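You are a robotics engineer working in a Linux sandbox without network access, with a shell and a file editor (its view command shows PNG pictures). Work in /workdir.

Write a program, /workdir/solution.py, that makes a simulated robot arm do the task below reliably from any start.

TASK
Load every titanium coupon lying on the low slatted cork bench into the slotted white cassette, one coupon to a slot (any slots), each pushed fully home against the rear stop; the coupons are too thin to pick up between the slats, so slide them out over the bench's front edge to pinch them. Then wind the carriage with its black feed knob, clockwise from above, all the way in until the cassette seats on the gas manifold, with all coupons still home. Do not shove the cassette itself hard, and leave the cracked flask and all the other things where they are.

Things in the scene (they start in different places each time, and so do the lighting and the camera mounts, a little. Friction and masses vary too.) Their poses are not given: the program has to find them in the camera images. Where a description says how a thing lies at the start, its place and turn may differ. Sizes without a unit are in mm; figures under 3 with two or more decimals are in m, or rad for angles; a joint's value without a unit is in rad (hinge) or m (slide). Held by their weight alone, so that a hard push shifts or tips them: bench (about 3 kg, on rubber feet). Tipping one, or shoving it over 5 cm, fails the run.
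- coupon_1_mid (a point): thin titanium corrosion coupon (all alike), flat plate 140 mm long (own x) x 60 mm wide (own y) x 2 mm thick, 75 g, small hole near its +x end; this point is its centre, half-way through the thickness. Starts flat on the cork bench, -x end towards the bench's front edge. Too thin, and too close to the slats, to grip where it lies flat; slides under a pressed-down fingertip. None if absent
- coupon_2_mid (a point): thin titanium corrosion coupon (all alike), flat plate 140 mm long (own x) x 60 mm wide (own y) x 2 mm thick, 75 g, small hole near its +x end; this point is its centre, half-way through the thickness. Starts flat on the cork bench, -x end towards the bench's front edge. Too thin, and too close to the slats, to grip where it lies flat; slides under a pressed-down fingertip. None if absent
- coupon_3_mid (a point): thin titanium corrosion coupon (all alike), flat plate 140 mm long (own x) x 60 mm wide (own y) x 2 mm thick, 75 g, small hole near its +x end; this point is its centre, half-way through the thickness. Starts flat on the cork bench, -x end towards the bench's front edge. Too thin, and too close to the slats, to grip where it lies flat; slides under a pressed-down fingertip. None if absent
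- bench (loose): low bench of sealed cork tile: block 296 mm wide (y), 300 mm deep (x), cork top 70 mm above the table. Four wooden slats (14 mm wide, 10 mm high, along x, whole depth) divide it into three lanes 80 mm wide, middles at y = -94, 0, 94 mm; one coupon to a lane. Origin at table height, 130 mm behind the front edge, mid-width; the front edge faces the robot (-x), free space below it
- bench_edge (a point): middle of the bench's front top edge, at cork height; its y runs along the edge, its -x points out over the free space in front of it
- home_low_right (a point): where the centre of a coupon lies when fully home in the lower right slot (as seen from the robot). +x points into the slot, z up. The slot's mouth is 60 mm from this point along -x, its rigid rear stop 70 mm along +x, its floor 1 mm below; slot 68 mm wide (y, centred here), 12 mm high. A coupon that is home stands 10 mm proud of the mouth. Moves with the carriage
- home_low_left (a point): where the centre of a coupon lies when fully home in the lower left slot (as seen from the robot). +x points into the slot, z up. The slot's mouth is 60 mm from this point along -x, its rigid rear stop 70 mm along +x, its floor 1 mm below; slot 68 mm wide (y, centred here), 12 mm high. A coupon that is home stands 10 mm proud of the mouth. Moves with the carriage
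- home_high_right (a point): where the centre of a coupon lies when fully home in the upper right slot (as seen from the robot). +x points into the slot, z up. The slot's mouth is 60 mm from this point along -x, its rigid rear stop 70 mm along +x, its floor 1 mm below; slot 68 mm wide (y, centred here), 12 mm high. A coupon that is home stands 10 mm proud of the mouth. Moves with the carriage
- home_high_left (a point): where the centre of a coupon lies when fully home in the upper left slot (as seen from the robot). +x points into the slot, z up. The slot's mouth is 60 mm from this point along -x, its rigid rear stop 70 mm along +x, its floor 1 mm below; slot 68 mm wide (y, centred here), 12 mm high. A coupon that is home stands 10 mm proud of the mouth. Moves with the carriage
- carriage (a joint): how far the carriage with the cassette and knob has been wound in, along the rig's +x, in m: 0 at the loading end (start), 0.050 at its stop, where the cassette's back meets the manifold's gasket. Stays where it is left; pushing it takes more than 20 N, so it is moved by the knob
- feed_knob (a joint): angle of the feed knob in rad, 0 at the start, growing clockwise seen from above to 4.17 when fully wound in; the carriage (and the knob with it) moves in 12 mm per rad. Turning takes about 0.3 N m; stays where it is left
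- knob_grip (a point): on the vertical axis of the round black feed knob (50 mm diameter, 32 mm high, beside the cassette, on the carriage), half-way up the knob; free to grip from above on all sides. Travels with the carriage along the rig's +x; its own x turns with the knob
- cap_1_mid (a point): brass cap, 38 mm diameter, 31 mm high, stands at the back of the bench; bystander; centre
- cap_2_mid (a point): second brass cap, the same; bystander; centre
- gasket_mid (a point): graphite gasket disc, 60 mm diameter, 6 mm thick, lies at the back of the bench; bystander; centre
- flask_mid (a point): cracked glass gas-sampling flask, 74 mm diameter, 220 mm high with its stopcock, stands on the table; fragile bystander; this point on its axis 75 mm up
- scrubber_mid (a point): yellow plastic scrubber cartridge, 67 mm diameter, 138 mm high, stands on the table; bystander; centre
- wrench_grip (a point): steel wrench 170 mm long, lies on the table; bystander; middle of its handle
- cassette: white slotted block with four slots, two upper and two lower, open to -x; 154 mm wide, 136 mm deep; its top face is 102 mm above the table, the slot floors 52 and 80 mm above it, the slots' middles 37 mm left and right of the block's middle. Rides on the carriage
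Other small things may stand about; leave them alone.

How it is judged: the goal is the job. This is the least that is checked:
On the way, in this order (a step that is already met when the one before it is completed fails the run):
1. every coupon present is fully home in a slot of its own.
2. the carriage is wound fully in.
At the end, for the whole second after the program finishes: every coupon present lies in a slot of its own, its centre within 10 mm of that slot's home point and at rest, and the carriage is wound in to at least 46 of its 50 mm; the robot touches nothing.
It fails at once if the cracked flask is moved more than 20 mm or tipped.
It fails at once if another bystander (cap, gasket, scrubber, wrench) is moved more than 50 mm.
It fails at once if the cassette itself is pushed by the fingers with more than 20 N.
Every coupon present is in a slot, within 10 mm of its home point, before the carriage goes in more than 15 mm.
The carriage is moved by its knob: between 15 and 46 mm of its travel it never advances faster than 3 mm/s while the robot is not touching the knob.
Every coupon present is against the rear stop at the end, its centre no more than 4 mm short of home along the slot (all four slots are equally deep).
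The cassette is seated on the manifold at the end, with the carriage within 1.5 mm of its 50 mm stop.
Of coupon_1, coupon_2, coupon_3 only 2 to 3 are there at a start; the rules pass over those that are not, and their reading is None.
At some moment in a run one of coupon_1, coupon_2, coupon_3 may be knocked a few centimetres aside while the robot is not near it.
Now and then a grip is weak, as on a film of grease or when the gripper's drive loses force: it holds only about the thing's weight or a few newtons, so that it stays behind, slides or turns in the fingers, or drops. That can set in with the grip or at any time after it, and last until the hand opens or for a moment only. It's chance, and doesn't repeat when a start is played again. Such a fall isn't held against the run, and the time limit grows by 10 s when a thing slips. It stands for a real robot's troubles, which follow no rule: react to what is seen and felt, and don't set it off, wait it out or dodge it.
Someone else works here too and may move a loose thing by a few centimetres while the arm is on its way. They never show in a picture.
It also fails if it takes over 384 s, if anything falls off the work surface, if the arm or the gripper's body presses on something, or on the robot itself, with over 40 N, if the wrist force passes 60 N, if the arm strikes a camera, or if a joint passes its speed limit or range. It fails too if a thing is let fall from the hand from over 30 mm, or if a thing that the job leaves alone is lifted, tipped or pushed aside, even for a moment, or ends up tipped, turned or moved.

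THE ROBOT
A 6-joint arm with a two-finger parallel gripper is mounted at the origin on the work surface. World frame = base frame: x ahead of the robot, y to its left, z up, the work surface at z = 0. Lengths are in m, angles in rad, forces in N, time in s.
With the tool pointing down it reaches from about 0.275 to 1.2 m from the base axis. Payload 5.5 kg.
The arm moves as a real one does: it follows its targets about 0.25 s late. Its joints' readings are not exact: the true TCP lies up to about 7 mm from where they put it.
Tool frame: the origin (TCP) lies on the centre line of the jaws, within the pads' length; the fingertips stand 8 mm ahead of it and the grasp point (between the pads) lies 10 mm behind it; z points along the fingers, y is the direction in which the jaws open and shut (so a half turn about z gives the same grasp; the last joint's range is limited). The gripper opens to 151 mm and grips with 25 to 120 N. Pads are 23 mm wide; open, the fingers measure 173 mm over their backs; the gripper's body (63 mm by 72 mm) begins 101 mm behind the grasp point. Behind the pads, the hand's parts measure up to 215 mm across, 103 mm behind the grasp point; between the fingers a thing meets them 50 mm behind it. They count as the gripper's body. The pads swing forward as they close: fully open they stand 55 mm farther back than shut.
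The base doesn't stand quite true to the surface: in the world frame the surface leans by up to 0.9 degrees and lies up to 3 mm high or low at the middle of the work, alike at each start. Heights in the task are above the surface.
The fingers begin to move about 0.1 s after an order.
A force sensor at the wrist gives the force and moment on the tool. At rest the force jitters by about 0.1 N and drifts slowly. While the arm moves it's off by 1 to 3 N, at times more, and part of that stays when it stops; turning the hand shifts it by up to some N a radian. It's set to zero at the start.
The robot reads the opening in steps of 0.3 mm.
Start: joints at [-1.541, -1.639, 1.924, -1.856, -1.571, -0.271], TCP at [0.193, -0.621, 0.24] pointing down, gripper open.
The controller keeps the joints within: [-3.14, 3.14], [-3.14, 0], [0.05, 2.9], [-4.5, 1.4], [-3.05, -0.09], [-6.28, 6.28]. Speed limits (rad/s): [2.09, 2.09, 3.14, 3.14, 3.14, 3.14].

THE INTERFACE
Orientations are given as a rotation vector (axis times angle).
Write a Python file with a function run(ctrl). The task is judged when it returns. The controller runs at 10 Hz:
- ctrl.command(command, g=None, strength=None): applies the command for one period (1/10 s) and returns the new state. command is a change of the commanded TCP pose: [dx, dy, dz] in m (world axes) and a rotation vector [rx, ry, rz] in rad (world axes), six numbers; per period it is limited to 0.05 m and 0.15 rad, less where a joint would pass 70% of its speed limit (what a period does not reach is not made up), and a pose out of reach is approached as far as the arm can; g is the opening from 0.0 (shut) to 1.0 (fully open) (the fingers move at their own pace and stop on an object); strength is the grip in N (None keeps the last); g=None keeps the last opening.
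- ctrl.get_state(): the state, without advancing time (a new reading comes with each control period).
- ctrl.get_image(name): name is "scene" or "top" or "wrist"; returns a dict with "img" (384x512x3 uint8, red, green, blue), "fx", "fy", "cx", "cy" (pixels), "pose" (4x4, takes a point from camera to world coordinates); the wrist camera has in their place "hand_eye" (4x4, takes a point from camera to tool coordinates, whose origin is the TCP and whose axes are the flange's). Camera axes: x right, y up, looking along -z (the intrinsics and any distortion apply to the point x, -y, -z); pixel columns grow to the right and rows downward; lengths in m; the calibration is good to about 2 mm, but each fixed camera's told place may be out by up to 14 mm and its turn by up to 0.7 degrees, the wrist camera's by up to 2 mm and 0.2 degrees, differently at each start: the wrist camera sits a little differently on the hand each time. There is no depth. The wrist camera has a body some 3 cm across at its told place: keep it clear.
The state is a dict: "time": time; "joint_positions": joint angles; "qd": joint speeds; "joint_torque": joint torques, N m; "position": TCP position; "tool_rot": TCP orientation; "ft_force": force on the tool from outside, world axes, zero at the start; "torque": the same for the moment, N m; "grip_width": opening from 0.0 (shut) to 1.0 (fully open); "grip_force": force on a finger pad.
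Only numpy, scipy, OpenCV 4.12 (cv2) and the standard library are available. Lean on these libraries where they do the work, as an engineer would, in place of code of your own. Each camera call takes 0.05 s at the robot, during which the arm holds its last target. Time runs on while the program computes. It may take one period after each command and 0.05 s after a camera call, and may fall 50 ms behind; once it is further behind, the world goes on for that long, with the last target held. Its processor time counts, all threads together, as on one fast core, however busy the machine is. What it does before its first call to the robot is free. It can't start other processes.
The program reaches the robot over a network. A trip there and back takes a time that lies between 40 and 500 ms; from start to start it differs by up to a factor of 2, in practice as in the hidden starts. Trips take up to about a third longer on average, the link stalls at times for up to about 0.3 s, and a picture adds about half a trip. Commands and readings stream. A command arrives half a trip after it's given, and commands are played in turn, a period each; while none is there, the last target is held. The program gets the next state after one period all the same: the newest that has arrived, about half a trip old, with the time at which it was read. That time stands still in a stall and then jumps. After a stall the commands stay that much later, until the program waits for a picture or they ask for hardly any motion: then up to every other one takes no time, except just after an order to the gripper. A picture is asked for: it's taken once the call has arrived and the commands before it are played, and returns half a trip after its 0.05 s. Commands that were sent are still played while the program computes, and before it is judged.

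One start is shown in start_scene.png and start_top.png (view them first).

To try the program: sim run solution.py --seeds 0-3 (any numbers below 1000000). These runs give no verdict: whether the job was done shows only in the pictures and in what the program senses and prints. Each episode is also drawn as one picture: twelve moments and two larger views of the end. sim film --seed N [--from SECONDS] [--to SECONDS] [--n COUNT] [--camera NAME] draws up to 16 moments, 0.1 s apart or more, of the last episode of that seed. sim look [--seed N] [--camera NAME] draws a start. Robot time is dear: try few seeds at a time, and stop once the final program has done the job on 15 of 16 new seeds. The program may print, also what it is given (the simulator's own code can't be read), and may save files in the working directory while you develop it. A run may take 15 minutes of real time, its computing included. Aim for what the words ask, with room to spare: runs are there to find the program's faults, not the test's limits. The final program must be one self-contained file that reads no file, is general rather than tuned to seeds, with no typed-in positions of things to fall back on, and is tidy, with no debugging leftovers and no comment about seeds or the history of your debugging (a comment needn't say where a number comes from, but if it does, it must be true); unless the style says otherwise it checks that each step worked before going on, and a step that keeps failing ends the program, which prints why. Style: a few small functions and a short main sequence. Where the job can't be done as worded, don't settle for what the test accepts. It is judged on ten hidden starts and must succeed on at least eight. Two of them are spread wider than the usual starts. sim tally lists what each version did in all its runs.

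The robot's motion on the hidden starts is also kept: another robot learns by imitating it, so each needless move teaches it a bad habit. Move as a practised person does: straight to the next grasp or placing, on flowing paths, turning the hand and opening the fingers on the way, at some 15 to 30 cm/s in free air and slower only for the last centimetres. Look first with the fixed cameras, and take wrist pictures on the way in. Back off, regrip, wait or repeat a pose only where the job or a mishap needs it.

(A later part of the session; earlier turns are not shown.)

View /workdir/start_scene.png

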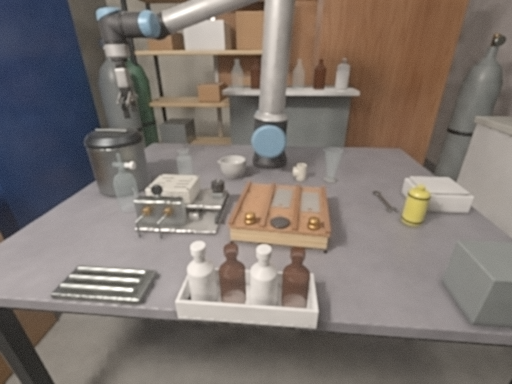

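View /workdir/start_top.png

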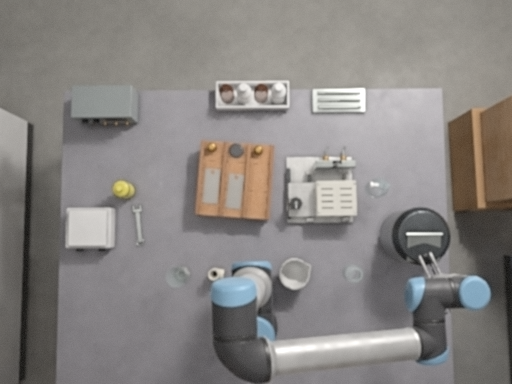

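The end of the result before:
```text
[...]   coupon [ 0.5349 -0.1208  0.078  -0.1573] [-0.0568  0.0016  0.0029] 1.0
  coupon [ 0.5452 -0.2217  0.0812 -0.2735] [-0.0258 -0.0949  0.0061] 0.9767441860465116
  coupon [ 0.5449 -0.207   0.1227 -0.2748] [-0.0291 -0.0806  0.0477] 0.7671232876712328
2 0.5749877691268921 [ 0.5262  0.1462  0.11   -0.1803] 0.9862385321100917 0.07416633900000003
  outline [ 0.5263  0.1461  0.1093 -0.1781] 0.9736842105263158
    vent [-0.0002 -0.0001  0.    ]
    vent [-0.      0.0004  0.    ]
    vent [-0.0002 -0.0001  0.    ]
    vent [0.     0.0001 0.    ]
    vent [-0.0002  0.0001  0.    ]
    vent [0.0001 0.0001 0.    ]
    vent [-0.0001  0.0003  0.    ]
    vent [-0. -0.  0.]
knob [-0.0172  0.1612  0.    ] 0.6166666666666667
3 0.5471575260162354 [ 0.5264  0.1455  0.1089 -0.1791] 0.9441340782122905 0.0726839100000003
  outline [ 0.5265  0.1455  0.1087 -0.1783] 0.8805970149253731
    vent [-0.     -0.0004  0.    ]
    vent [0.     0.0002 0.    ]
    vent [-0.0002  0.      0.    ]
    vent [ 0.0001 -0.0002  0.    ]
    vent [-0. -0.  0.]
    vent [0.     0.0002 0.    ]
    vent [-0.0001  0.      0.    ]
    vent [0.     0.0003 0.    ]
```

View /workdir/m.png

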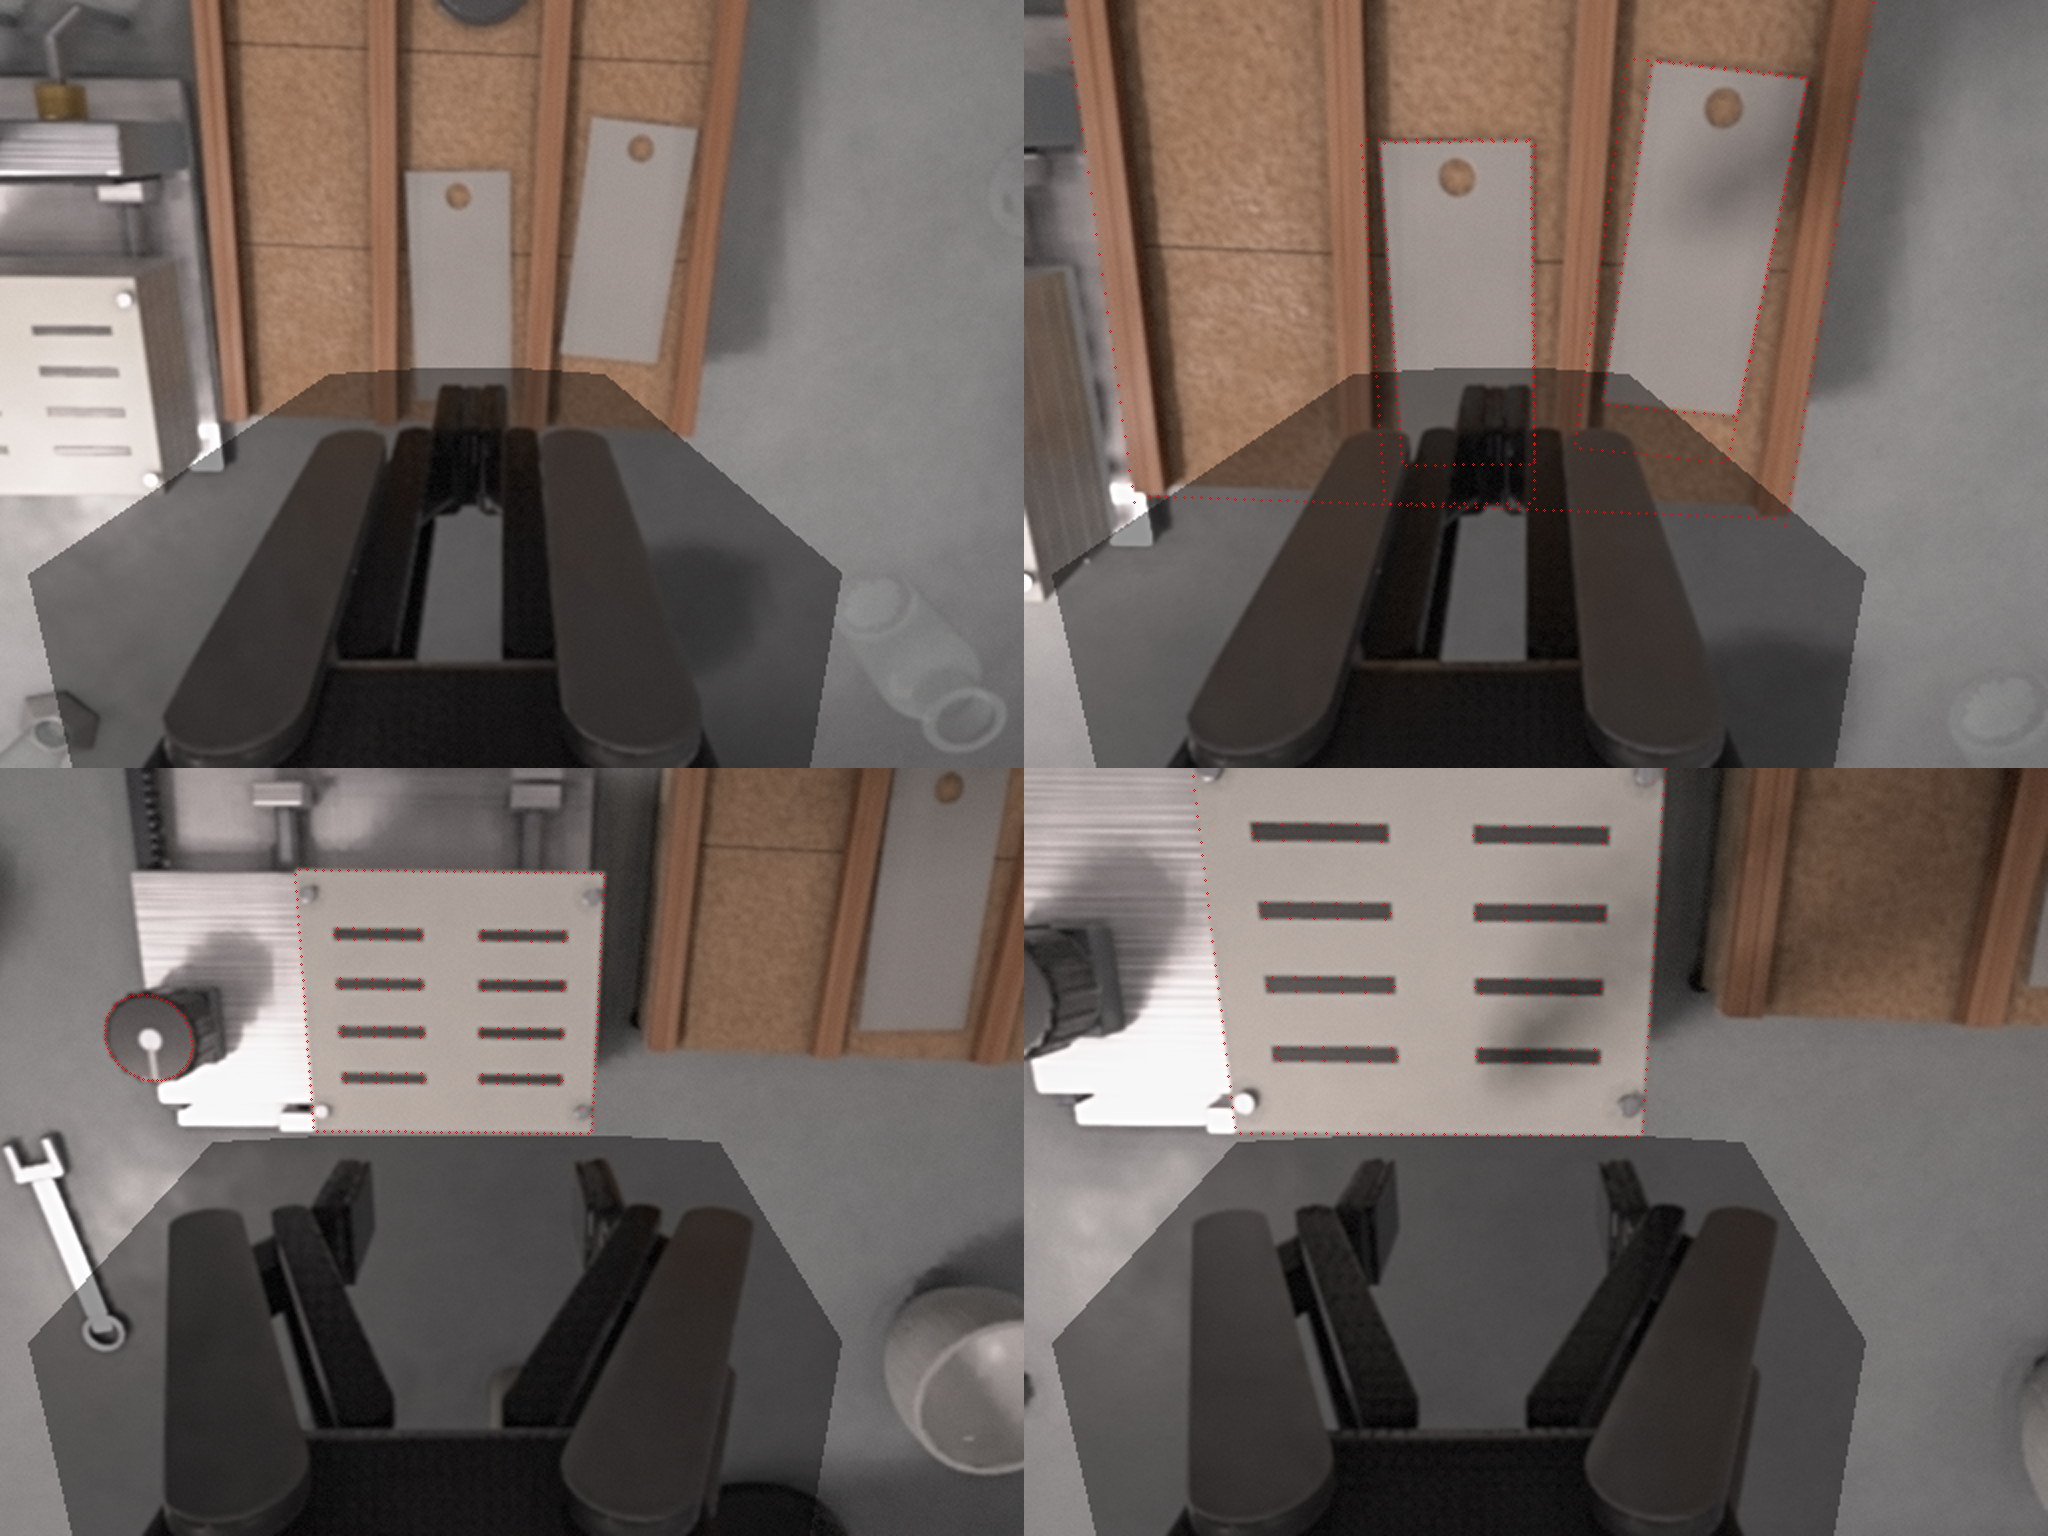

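```bash
cd /workdir; cat > e2.py <<'E'
import numpy as np, pickle
from scipy.spatial.transform import Rotation as R
def rot(p): return R.from_euler('ZYX',[p[3],-p[4],np.pi])
def sh(p,x=0,y=0,z=0,yaw=0,lean=0):
    c,s=np.cos(p[3]),np.sin(p[3]);return np.array([p[0]+c*x-s*y,p[1]+s*x+c*y,p[2]+z,p[3]+yaw,lean])
def run(ctrl):
    np.set_printoptions(precision=4,suppress=True)
    s=ctrl.get_state()
    cur=np.r_[s['position'],R.from_rotvec(s['tool_rot']).as_euler('ZYX')[0],0]
    log=[];pics=[];tag=['']
    def step(p,g=None,st=None):
        s=ctrl.command(np.r_[p[:3]-cur[:3],(rot(p)*rot(cur).inv()).as_rotvec()],None if g is None else g/.151,st)
        cur[:]=p;log.append((tag[0],cur.copy(),s));return s
    def move(p,T,g=None):
        p0=cur.copy(); n=int(T*10)
        for i in range(1,n+1): step(p0+(np.array(p)-p0)*(1-np.cos(np.pi*i/n))/2,g)
    def wait(n,g=None,st=None):
        for i in range(n): s=step(cur.copy(),g,st)
        return s
    def snap():
        wait(4); im=ctrl.get_image('wrist'); pics.append((im,ctrl.get_state()))
    def touch(d,v,F,n=80):
        f0=wait(6)['ft_force']
        for i in range(n):
            s=step(cur+np.r_[d,0,0]*v/10)
            if (f0-s['ft_force'])@d>F: break
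        s=wait(8);print(tag,cur,s['position'],s['ft_force']-f0,s['grip_width']*151)
    dn=np.array([0,0,-1.])
    move(cur+[0,.05,.12,0,0],1)
    move([.38,0,.2,0,0],3,0)
    for g,z in((0,.026),(.06,.022),(.08,.018)):
        tag[0]=f'table{g}';move([.38,0,z+.012,0,0],1.2 if g==0 else .6,g);move([.38,0,z,0,0],.6);touch(dn,.003,2)
    cp=np.array([0.5349,-0.1208,0.078,-0.1573]);b=np.array([ 0.5902,-0.1342,0.0751,-0.21])
    tag[0]='go';move([.38,0,.14,0,0],1,.03);move(sh(cp,.03,0,.04),1.2);move(sh(cp,.03,0,.013),.6)
    tag[0]='press';touch(dn,.003,5);z=cur[2]
    tag[0]='slide';e=sh(b,-.15+.012+.03);e[2]=z;move(e,2);wait(6)
    tag[0]='up';move(sh(cur,0,0,.025),.5);move(sh(e,-.072,0,.025),.8,.078);move(sh(e,-.072,0,-.014),.7);snap()
    tag[0]='pinch';wait(12,0,40);snap()
    tag[0]='lift';move(sh(cur,-.03,0,.04),1);snap()
    c=np.array([ 0.5264,0.1455,0.109,-0.179]); zg=z-.014
    tag[0]='carry';move(sh(c,-.068-.112,-.037,.04),2);p=sh(c,-.068-.112,-.037,0);p[2]=zg+.015+.0015;move(p,.7);snap()
    tag[0]='insert';move(sh(p,.02),1.5);move(sh(p,.092),1.5);snap()
    tag[0]='rel';move(sh(cur,0,0,-.004),.5);wait(6,.075);move(sh(cur,-.06),.7);snap();move(sh(cur,0,0,.004,lean=.2),.8,.02)
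    tag[0]='push';q=sh(c,-.068-.01-.0115-.008,-.037,0,lean=.2);q[2]=cur[2];move(q,1.5);touch(np.array([np.cos(c[3]),np.sin(c[3]),0]),.003,4,50);snap()
    move(sh(cur,-.02,0,0,lean=.2),.5);move(sh(c,-.12,0,.08),1);snap()
    pickle.dump((pics,log),open('d/e2.pkl','wb'))
E
sim run e2.py --seeds 0; cat > a5.py <<'E'
import pickle,cv2,numpy as np
np.set_printoptions(precision=1,suppress=True,linewidth=160)
pics,log=pickle.load(open('d/e2.pkl','rb'))
ims=[cv2.resize(p[0]['img'][...,::-1],None,fx=1.2,fy=1.2,interpolation=cv2.INTER_CUBIC) for p in pics];ims+=[ims[0]*0]*(9-len(ims))
cv2.imwrite('m.png',np.vstack([np.hstack(ims[i:i+3]) for i in (0,3,6)]))
for t,p,s in log:
    if t in('press','slide','pinch','push','insert','rel') or (t=='table0' and s['position'][2]<.02): print(t,round(s['time'],2),p[:3]*1000,s['position']*1000,s['ft_force'],round(s['grip_width']*151,1),round(s['grip_force'],1))
E
python3 a5.py
```

View /workdir/m.png

```text
seed 0: stopped at 10.82 s: the force at the wrist passed 60 N (10.82 s)
  peaks (forces smoothed over 0.04 s; joint_speed as a share of its limit): {'wrist_N': 60.01, 'joint_speed': 0.33}
seed 0 drawn, picture: /workdir/pics/film_3_0.png
1 run
Traceback (most recent call last):
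  File "/workdir/a5.py", line 3, in <module>
    pics,log=pickle.load(open('d/e2.pkl','rb'))
                         ~~~~^^^^^^^^^^^^^^^^^
FileNotFoundError: [Errno 2] No such file or directory: 'd/e2.pkl'
```

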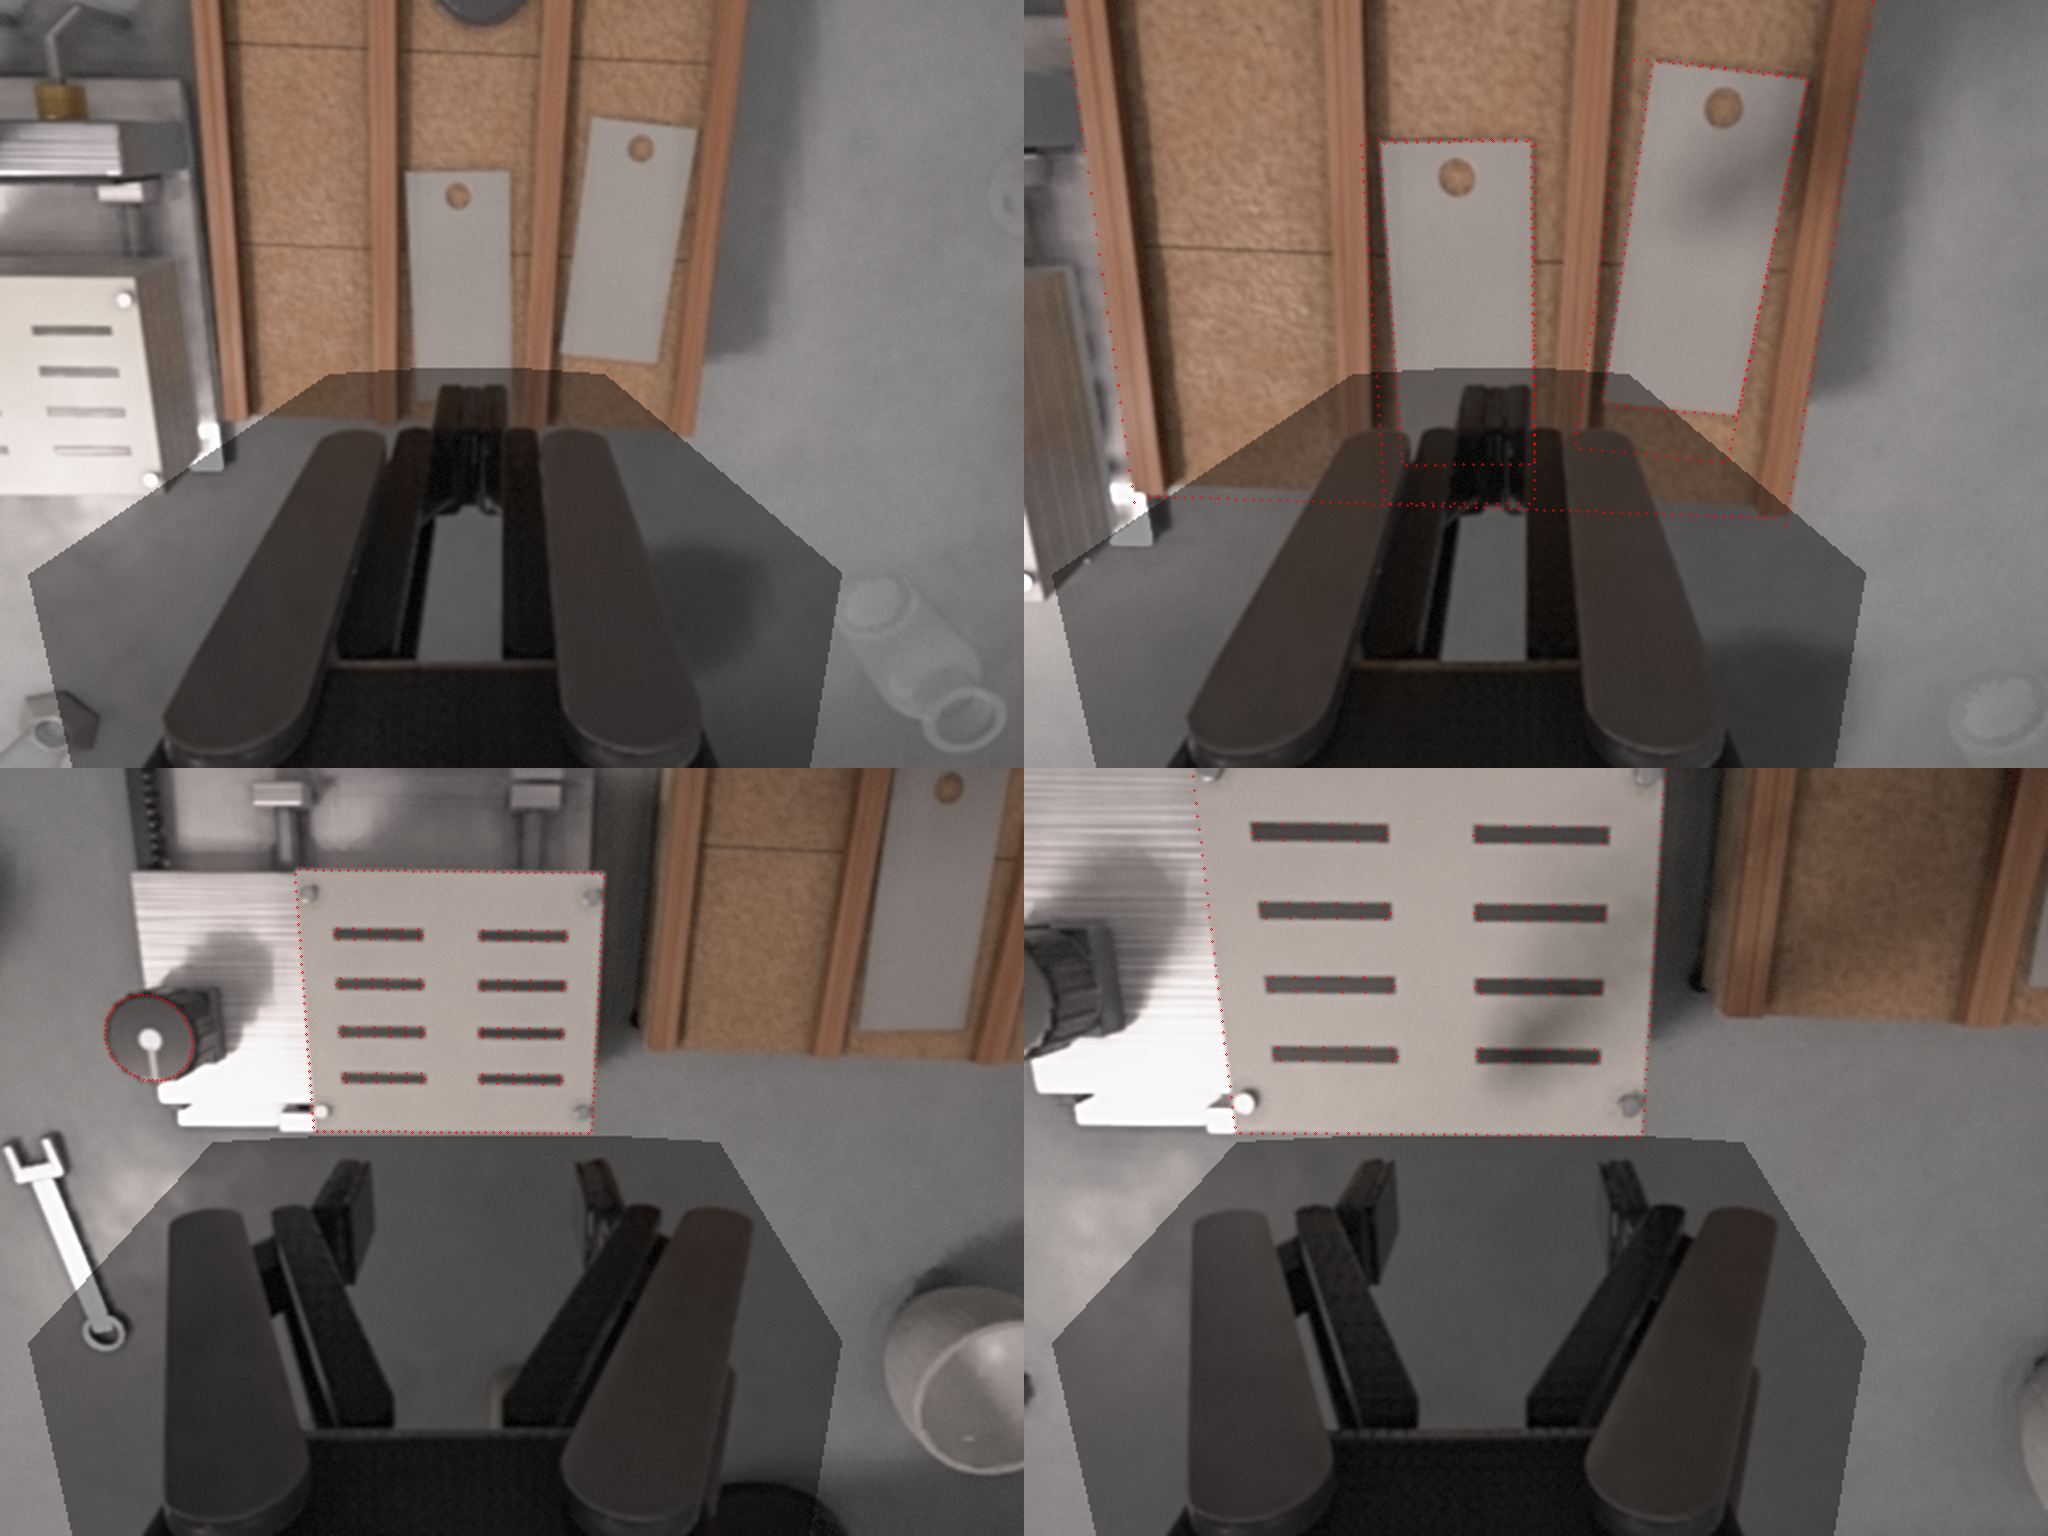

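```bash
cd /workdir; python3 - <<'E'
s=open('e2.py').read()
s=s.replace("cur[:]=p;log.append((tag[0],cur.copy(),s));return s","cur[:]=p;log.append((tag[0],cur.copy(),s));pickle.dump(log[-1],fl);fl.flush();return s")
s=s.replace("log=[];","fl=open('d/e2log.pkl','wb');log=[];")
s=s.replace("pics.append((im,ctrl.get_state()))","pics.append((im,ctrl.get_state()));pickle.dump(pics,open('d/e2.pkl','wb'))")
s=s.replace("    pickle.dump((pics,log),open('d/e2.pkl','wb'))\n","")
s=s.replace("((0,.026),(.06,.022),(.08,.018))","((0,.0165),(.06,.012))").replace("touch(dn,.003,2)","touch(dn,.0008,2,100)")
s=s.replace("move(sh(cp,.03,0,.013),.6)","move(sh(cp,.03,0,.010),.6)").replace("touch(dn,.003,5)","touch(dn,.0008,3,120)").replace(",.003,4,50)",",.001,3,120)")
s=s.replace("move(e,2);wait(6)","""p0=cur.copy();f0=log[-20][2]['ft_force'][2]
    for i in range(1,41):
        q=p0+(e-p0)*i/40;q[2]=cur[2]+np.clip((log[-1][2]['ft_force'][2]-f0-8)*.000004,-.00005,.0002);step(q)
    wait(6);e[2]=z=cur[2]""")
open('e2.py','w').write(s)
E
sim run e2.py --seeds 0; cat > a5.py <<'E'
import pickle,cv2,numpy as np
np.set_printoptions(precision=2,suppress=True,linewidth=160)
log=[];f=open('d/e2log.pkl','rb')
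try:
    while 1: log.append(pickle.load(f))
except EOFError: pass
for t,p,s in log:
    if t in('press','slide','pinch','push','insert','rel') or (t[:5]=='table' and s['position'][2]<.017): print(t,round(s['time'],2),p[:3]*1000,(s['position']-p[:3])*1000,s['ft_force'].round(1),round(s['grip_width']*151,1),round(s['grip_force'],1))
pics=pickle.load(open('d/e2.pkl','rb'))
ims=[cv2.resize(p[0]['img'][...,::-1],None,fx=1.2,fy=1.2,interpolation=cv2.INTER_CUBIC) for p in pics];ims+=[ims[0]*0]*(9-len(ims))
cv2.imwrite('m.png',np.vstack([np.hstack(ims[i:i+3]) for i in (0,3,6)]))
E
python3 a5.py
```

```text
seed 0: stopped at 16.60 s: the force at the wrist passed 60 N (16.6 s)
  peaks (forces smoothed over 0.04 s; joint_speed as a share of its limit): {'wrist_N': 60.28, 'joint_speed': 0.33}
  printed:
    ['table0'] [0.38   0.     0.0147 0.     0.    ] [ 0.3801 -0.0001  0.015 ] [-8.0073  3.3597 16.6023] 0.0
    ['table0.06'] [0.38   0.     0.0086 0.     0.    ] [ 0.3801 -0.      0.0089] [-7.6879  2.4107 16.7403] 60.06455570291778
seed 0 drawn, picture: /workdir/pics/film_4_0.png
1 run
table0 6.31 [380.    0.   16.5] [-0.01 -0.01  0.35] [-0.8 -0.1 -0.4] 0.0 0.0
table0 6.42 [380.     0.    16.42] [ 0.01 -0.01  0.25] [-0.6  0.1 -0.4] -0.0 0.0
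table0 6.52 [380.     0.    16.34] [ 0.01 -0.01  0.26] [-0.6 -0.1 -0.3] 0.0 0.0
table0 6.59 [380.     0.    16.26] [ 0.01 -0.02  0.29] [-0.6  0.1 -0.3] 0.0 0.0
table0 6.72 [380.     0.    16.18] [ 0.   -0.    0.32] [-0.6 -0.1 -0.2] 0.0 0.0
table0 6.81 [380.    0.   16.1] [ 0.01 -0.01  0.36] [-0.5 -0.1 -0.2] 0.0 0.0
table0 6.92 [380.     0.    16.02] [0.01 0.   0.36] [-0.8  0.1 -0.2] 0.0 0.0
table0 7.03 [380.     0.    15.94] [ 0.01 -0.02  0.36] [-0.6  0.1 -0.3] 0.0 0.0
table0 7.12 [380.     0.    15.86] [ 0.02 -0.03  0.38] [-0.8  0.  -0.1] 0.0 0.0
table0 7.21 [380.     0.    15.78] [ 0.01 -0.03  0.39] [-0.8  0.1 -0.2] 0.0 0.0
table0 7.32 [380.    0.   15.7] [ 0.01 -0.02  0.38] [-0.6  0.1 -0.2] 0.0 0.0
table0 7.42 [380.     0.    15.62] [ 0.02 -0.03  0.37] [-0.7  0.1 -0.4] 0.0 0.0
table0 7.53 [380.     0.    15.54] [ 0.01 -0.01  0.36] [-0.5  0.1 -0.3] 0.0 0.0
table0 7.62 [380.     0.    15.46] [ 0.01 -0.02  0.38] [-0.5  0.1 -0.2] 0.0 0.0
table0 7.71 [380.     0.    15.38] [-0.   -0.01  0.38] [-0.5  0.2 -0.3] 0.0 0.0
table0 7.82 [380.    0.   15.3] [ 0.03 -0.02  0.39] [-0.4  0.3 -0.3] 0.0 0.0
table0 7.92 [380.     0.    15.22] [ 0.01 -0.    0.37] [-0.4  0.5 -0.2] -0.0 0.0
table0 7.97 [380.     0.    15.14] [ 0.02 -0.02  0.42] [-0.4  0.1 -0.3] 0.0 0.0
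table0 8.12 [380.     0.    15.06] [-0.01 -0.03  0.36] [-0.4  0.2 -0.2] 0.0 0.0
table0 8.21 [380.     0.    14.98] [0.02 0.   0.39] [-0.5  0.2 -0.1] 0.0 0.0
table0 8.31 [380.    0.   14.9] [ 0.01 -0.03  0.38] [-0.5  0.1 -0.1] -0.0 0.0
table0 8.41 [380.     0.    14.82] [ 0.03 -0.01  0.39] [-0.5  0.  -0.1] -0.0 0.0
table0 8.53 [380.     0.    14.74] [ 0.02 -0.02  0.38] [-0.5  0.2 -0.2] 0.0 0.0
table0 8.62 [380.     0.    14.66] [ 0.01 -0.03  0.39] [-1.3  0.3  1.9] 0.0 1.1
table0 8.71 [380.     0.    14.66] [ 0.02 -0.03  0.36] [-2.6  0.8  4.7] 0.0 2.4
table0 8.82 [380.     0.    14.66] [ 0.05 -0.06  0.33] [-4.7  1.7  8.5] 0.0 4.3
table0 8.92 [380.     0.    14.66] [ 0.05 -0.07  0.32] [-6.3  2.3 11.7] 0.0 5.9
table0 8.99 [380.     0.    14.66] [ 0.05 -0.09  0.3 ] [-7.3  2.7 13.6] 0.0 6.8
table0 9.12 [380.     0.    14.66] [ 0.06 -0.08  0.29] [-8.2  3.1 15.4] 0.0 7.6
table0 9.19 [380.     0.    14.66] [ 0.08 -0.09  0.3 ] [-8.5  3.  15.7] 0.0 7.8
table0 9.32 [380.     0.    14.66] [ 0.07 -0.09  0.28] [-8.6  3.1 16. ] 0.0 8.0
table0 9.39 [380.     0.    14.66] [ 0.08 -0.1   0.3 ] [-8.8  3.3 16.2] 0.0 8.1
table0.06 9.51 [380.     0.    15.29] [ 0.08 -0.08 -0.33] [-8.7  3.2 16.2] 0.0 8.1
table0.06 9.62 [380.     0.    16.99] [ 0.09 -0.1  -2.03] [-8.7  3.1 16.2] 0.0 8.1
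table0.06 9.71 [380.     0.    19.33] [ 0.08 -0.09 -4.37] [-8.5  3.1 15.6] 0.0 7.8
table0.06 9.82 [380.     0.    21.66] [ 0.11 -0.08 -6.65] [-0.4 -0.1 -0.2] 13.1 0.0
table0.06 9.93 [380.     0.    23.37] [-0.01 -0.   -7.77] [-0.6 -0.  -0. ] 29.1 0.0
table0.06 9.99 [380.   0.  24.] [-0.03  0.   -7.6 ] [-1.1  0.1 -0.2] 39.7 0.0
table0.06 10.82 [380.   0.  12.] [ 0.04 -0.03  4.55] [-1.  -0.7  0.1] 60.1 0.0
table0.06 10.92 [380.   0.  12.] [0.   0.   2.57] [-0.4 -0.2 -0.2] 60.1 0.0
table0.06 11.03 [380.   0.  12.] [-0.03  0.01  1.21] [-0.6 -0.3 -0.2] 60.1 0.0
table0.06 11.12 [380.   0.  12.] [-0.02  0.02  0.59] [-0.9 -0.3 -0.3] 60.1 0.0
table0.06 11.18 [380.   0.  12.] [-0.01 -0.    0.42] [-1.1 -0.2 -0.5] 60.1 0.0
table0.06 11.31 [380.     0.    11.92] [ 0.01 -0.01  0.27] [-1.  -0.3 -0.4] 60.1 0.0
table0.06 11.43 [380.     0.    11.84] [-0.02 -0.    0.21] [-0.9 -0.3 -0.5] 60.1 0.0
table0.06 11.53 [380.     0.    11.76] [ 0.   -0.01  0.28] [-1.  -0.3 -0.4] 60.1 0.0
table0.06 11.62 [380.     0.    11.68] [ 0.03 -0.02  0.34] [-1.1 -0.2 -0.4] 60.1 0.0
table0.06 11.69 [380.    0.   11.6] [ 0.01 -0.02  0.36] [-1.1 -0.2 -0.2] 60.1 0.0
table0.06 11.82 [380.     0.    11.52] [ 0.02 -0.04  0.37] [-0.9 -0.2 -0.2] 60.1 0.0
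table0.06 11.91 [380.     0.    11.44] [ 0.02 -0.03  0.39] [-0.8 -0.2 -0.2] 60.1 0.0
table0.06 12.02 [380.     0.    11.36] [ 0.01 -0.01  0.37] [-0.8 -0.3 -0.5] 60.1 0.0
table0.06 12.11 [380.     0.    11.28] [-0.01 -0.    0.37] [-0.7 -0.3 -0.4] 60.1 0.0
table0.06 12.22 [380.    0.   11.2] [ 0.02 -0.04  0.38] [-0.9 -0.1 -0.4] 60.1 0.0
table0.06 12.28 [380.     0.    11.12] [-0.01  0.    0.39] [-0.8 -0.2 -0.5] 60.1 0.0
table0.06 12.43 [380.     0.    11.04] [ 0.02 -0.01  0.38] [-0.9  0.  -0.5] 60.1 0.0
table0.06 12.5 [380.     0.    10.96] [ 0.02 -0.03  0.41] [-0.7 -0.1 -0.3] 60.1 0.0
table0.06 12.62 [380.     0.    10.88] [ 0.01 -0.    0.38] [-0.7 -0.1 -0.3] 60.1 0.0
table0.06 12.72 [380.    0.   10.8] [ 0.01 -0.02  0.37] [-0.8  0.  -0.3] 60.1 0.0
table0.06 12.8 [380.     0.    10.72] [ 0.   -0.01  0.39] [-0.7  0.1 -0.3] 60.1 0.0
table0.06 12.91 [380.     0.    10.64] [ 0.01 -0.01  0.39] [-0.7 -0.1 -0.4] 60.1 0.0
table0.06 13.03 [380.     0.    10.56] [ 0.01 -0.01  0.37] [-0.6 -0.3 -0.3] 60.1 0.0
table0.06 13.12 [380.     0.    10.48] [-0.   -0.    0.37] [-0.6 -0.1 -0.3] 60.1 0.0
table0.06 13.19 [380.    0.   10.4] [ 0.02 -0.02  0.41] [-0.6 -0.  -0.2] 60.1 0.0
table0.06 13.3 [380.     0.    10.32] [ 0.02 -0.01  0.4 ] [-0.6 -0.3 -0.4] 60.1 0.0
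table0.06 13.43 [380.     0.    10.24] [-0.02 -0.    0.35] [-0.8 -0.1 -0.1] 60.1 0.0
table0.06 13.53 [380.     0.    10.16] [ 0.   -0.01  0.37] [-0.9 -0.1 -0.1] 60.1 0.0
table0.06 13.61 [380.     0.    10.08] [ 0.01 -0.01  0.38] [-0.8 -0.1 -0.2] 60.1 0.0
table0.06 13.72 [380.   0.  10.] [-0.01 -0.01  0.36] [-0.9 -0.1 -0.2] 60.1 0.0
table0.06 13.82 [380.     0.     9.92] [ 0.02 -0.01  0.38] [-0.7 -0.3 -0.2] 60.1 0.0
table0.06 13.93 [380.     0.     9.84] [ 0.02 -0.02  0.38] [-0.8 -0.3 -0. ] 60.1 0.0
table0.06 14.02 [380.     0.     9.76] [ 0.01 -0.02  0.39] [-0.9 -0.1 -0. ] 60.1 0.0
table0.06 14.12 [380.     0.     9.68] [ 0.01 -0.02  0.37] [-0.9 -0.  -0.2] 60.1 0.0
table0.06 14.22 [380.    0.    9.6] [ 0.01 -0.01  0.37] [-0.8  0.1 -0.1] 60.1 0.0
table0.06 14.32 [380.     0.     9.52] [ 0.02 -0.03  0.39] [-1.  0. -0.] 60.1 0.0
table0.06 14.43 [380.     0.     9.44] [ 0.02 -0.03  0.39] [-0.9 -0.1 -0.2] 60.1 0.0
table0.06 14.48 [380.     0.     9.36] [-0.01  0.01  0.38] [-0.9 -0.1 -0. ] 60.1 0.0
table0.06 14.59 [380.     0.     9.28] [ 0.   -0.01  0.39] [-0.9 -0.1 -0.3] 60.1 0.0
table0.06 14.72 [380.    0.    9.2] [ 0.01 -0.02  0.38] [-0.9 -0.2 -0.2] 60.1 0.0
table0.06 14.82 [380.     0.     9.12] [ 0.02 -0.02  0.39] [-0.9 -0.2 -0.2] 60.1 0.0
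table0.06 14.93 [380.     0.     9.04] [ 0.02 -0.01  0.38] [-0.8 -0.3 -0.3] 60.1 0.0
table0.06 15.03 [380.     0.     8.96] [ 0.01 -0.02  0.37] [-0.9 -0.2 -0.2] 60.1 0.0
table0.06 15.12 [380.     0.     8.88] [ 0.01 -0.02  0.38] [-0.9 -0.2 -0.1] 60.1 0.0
table0.06 15.22 [380.    0.    8.8] [ 0.01 -0.01  0.37] [-1.  -0.2  0.1] 60.1 0.0
table0.06 15.31 [380.     0.     8.72] [ 0.   -0.01  0.38] [-1.  -0.2  0.3] 60.1 0.2
table0.06 15.4 [380.     0.     8.64] [ 0.04 -0.02  0.43] [-1.9  0.   2.4] 60.1 1.2
table0.06 15.51 [380.     0.     8.64] [ 0.04 -0.03  0.37] [-3.5  0.4  5.3] 60.1 2.7
table0.06 15.61 [380.     0.     8.64] [ 0.06 -0.05  0.34] [-5.1  0.9  8.5] 60.1 4.3
table0.06 15.72 [380.     0.     8.64] [ 0.08 -0.04  0.32] [-6.7  1.5 12.2] 60.1 6.1
table0.06 15.82 [380.     0.     8.64] [ 0.09 -0.05  0.31] [-7.8  1.7 14.2] 60.1 7.1
table0.06 15.92 [380.     0.     8.64] [ 0.12 -0.06  0.31] [-8.5  1.9 15.3] 60.1 7.7
table0.06 16.02 [380.     0.     8.64] [ 0.1  -0.05  0.3 ] [-8.7  2.1 15.8] 60.1 7.9
table0.06 16.09 [380.     0.     8.64] [ 0.1  -0.07  0.29] [-8.9  2.1 16.2] 60.1 8.0
table0.06 16.19 [380.     0.     8.64] [ 0.09 -0.05  0.28] [-8.8  2.2 16.3] 60.1 8.1
Traceback (most recent call last):
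  File "/workdir/a5.py", line 9, in <module>
    pics=pickle.load(open('d/e2.pkl','rb'))
                     ~~~~^^^^^^^^^^^^^^^^^
FileNotFoundError: [Errno 2] No such file or directory: 'd/e2.pkl'
```

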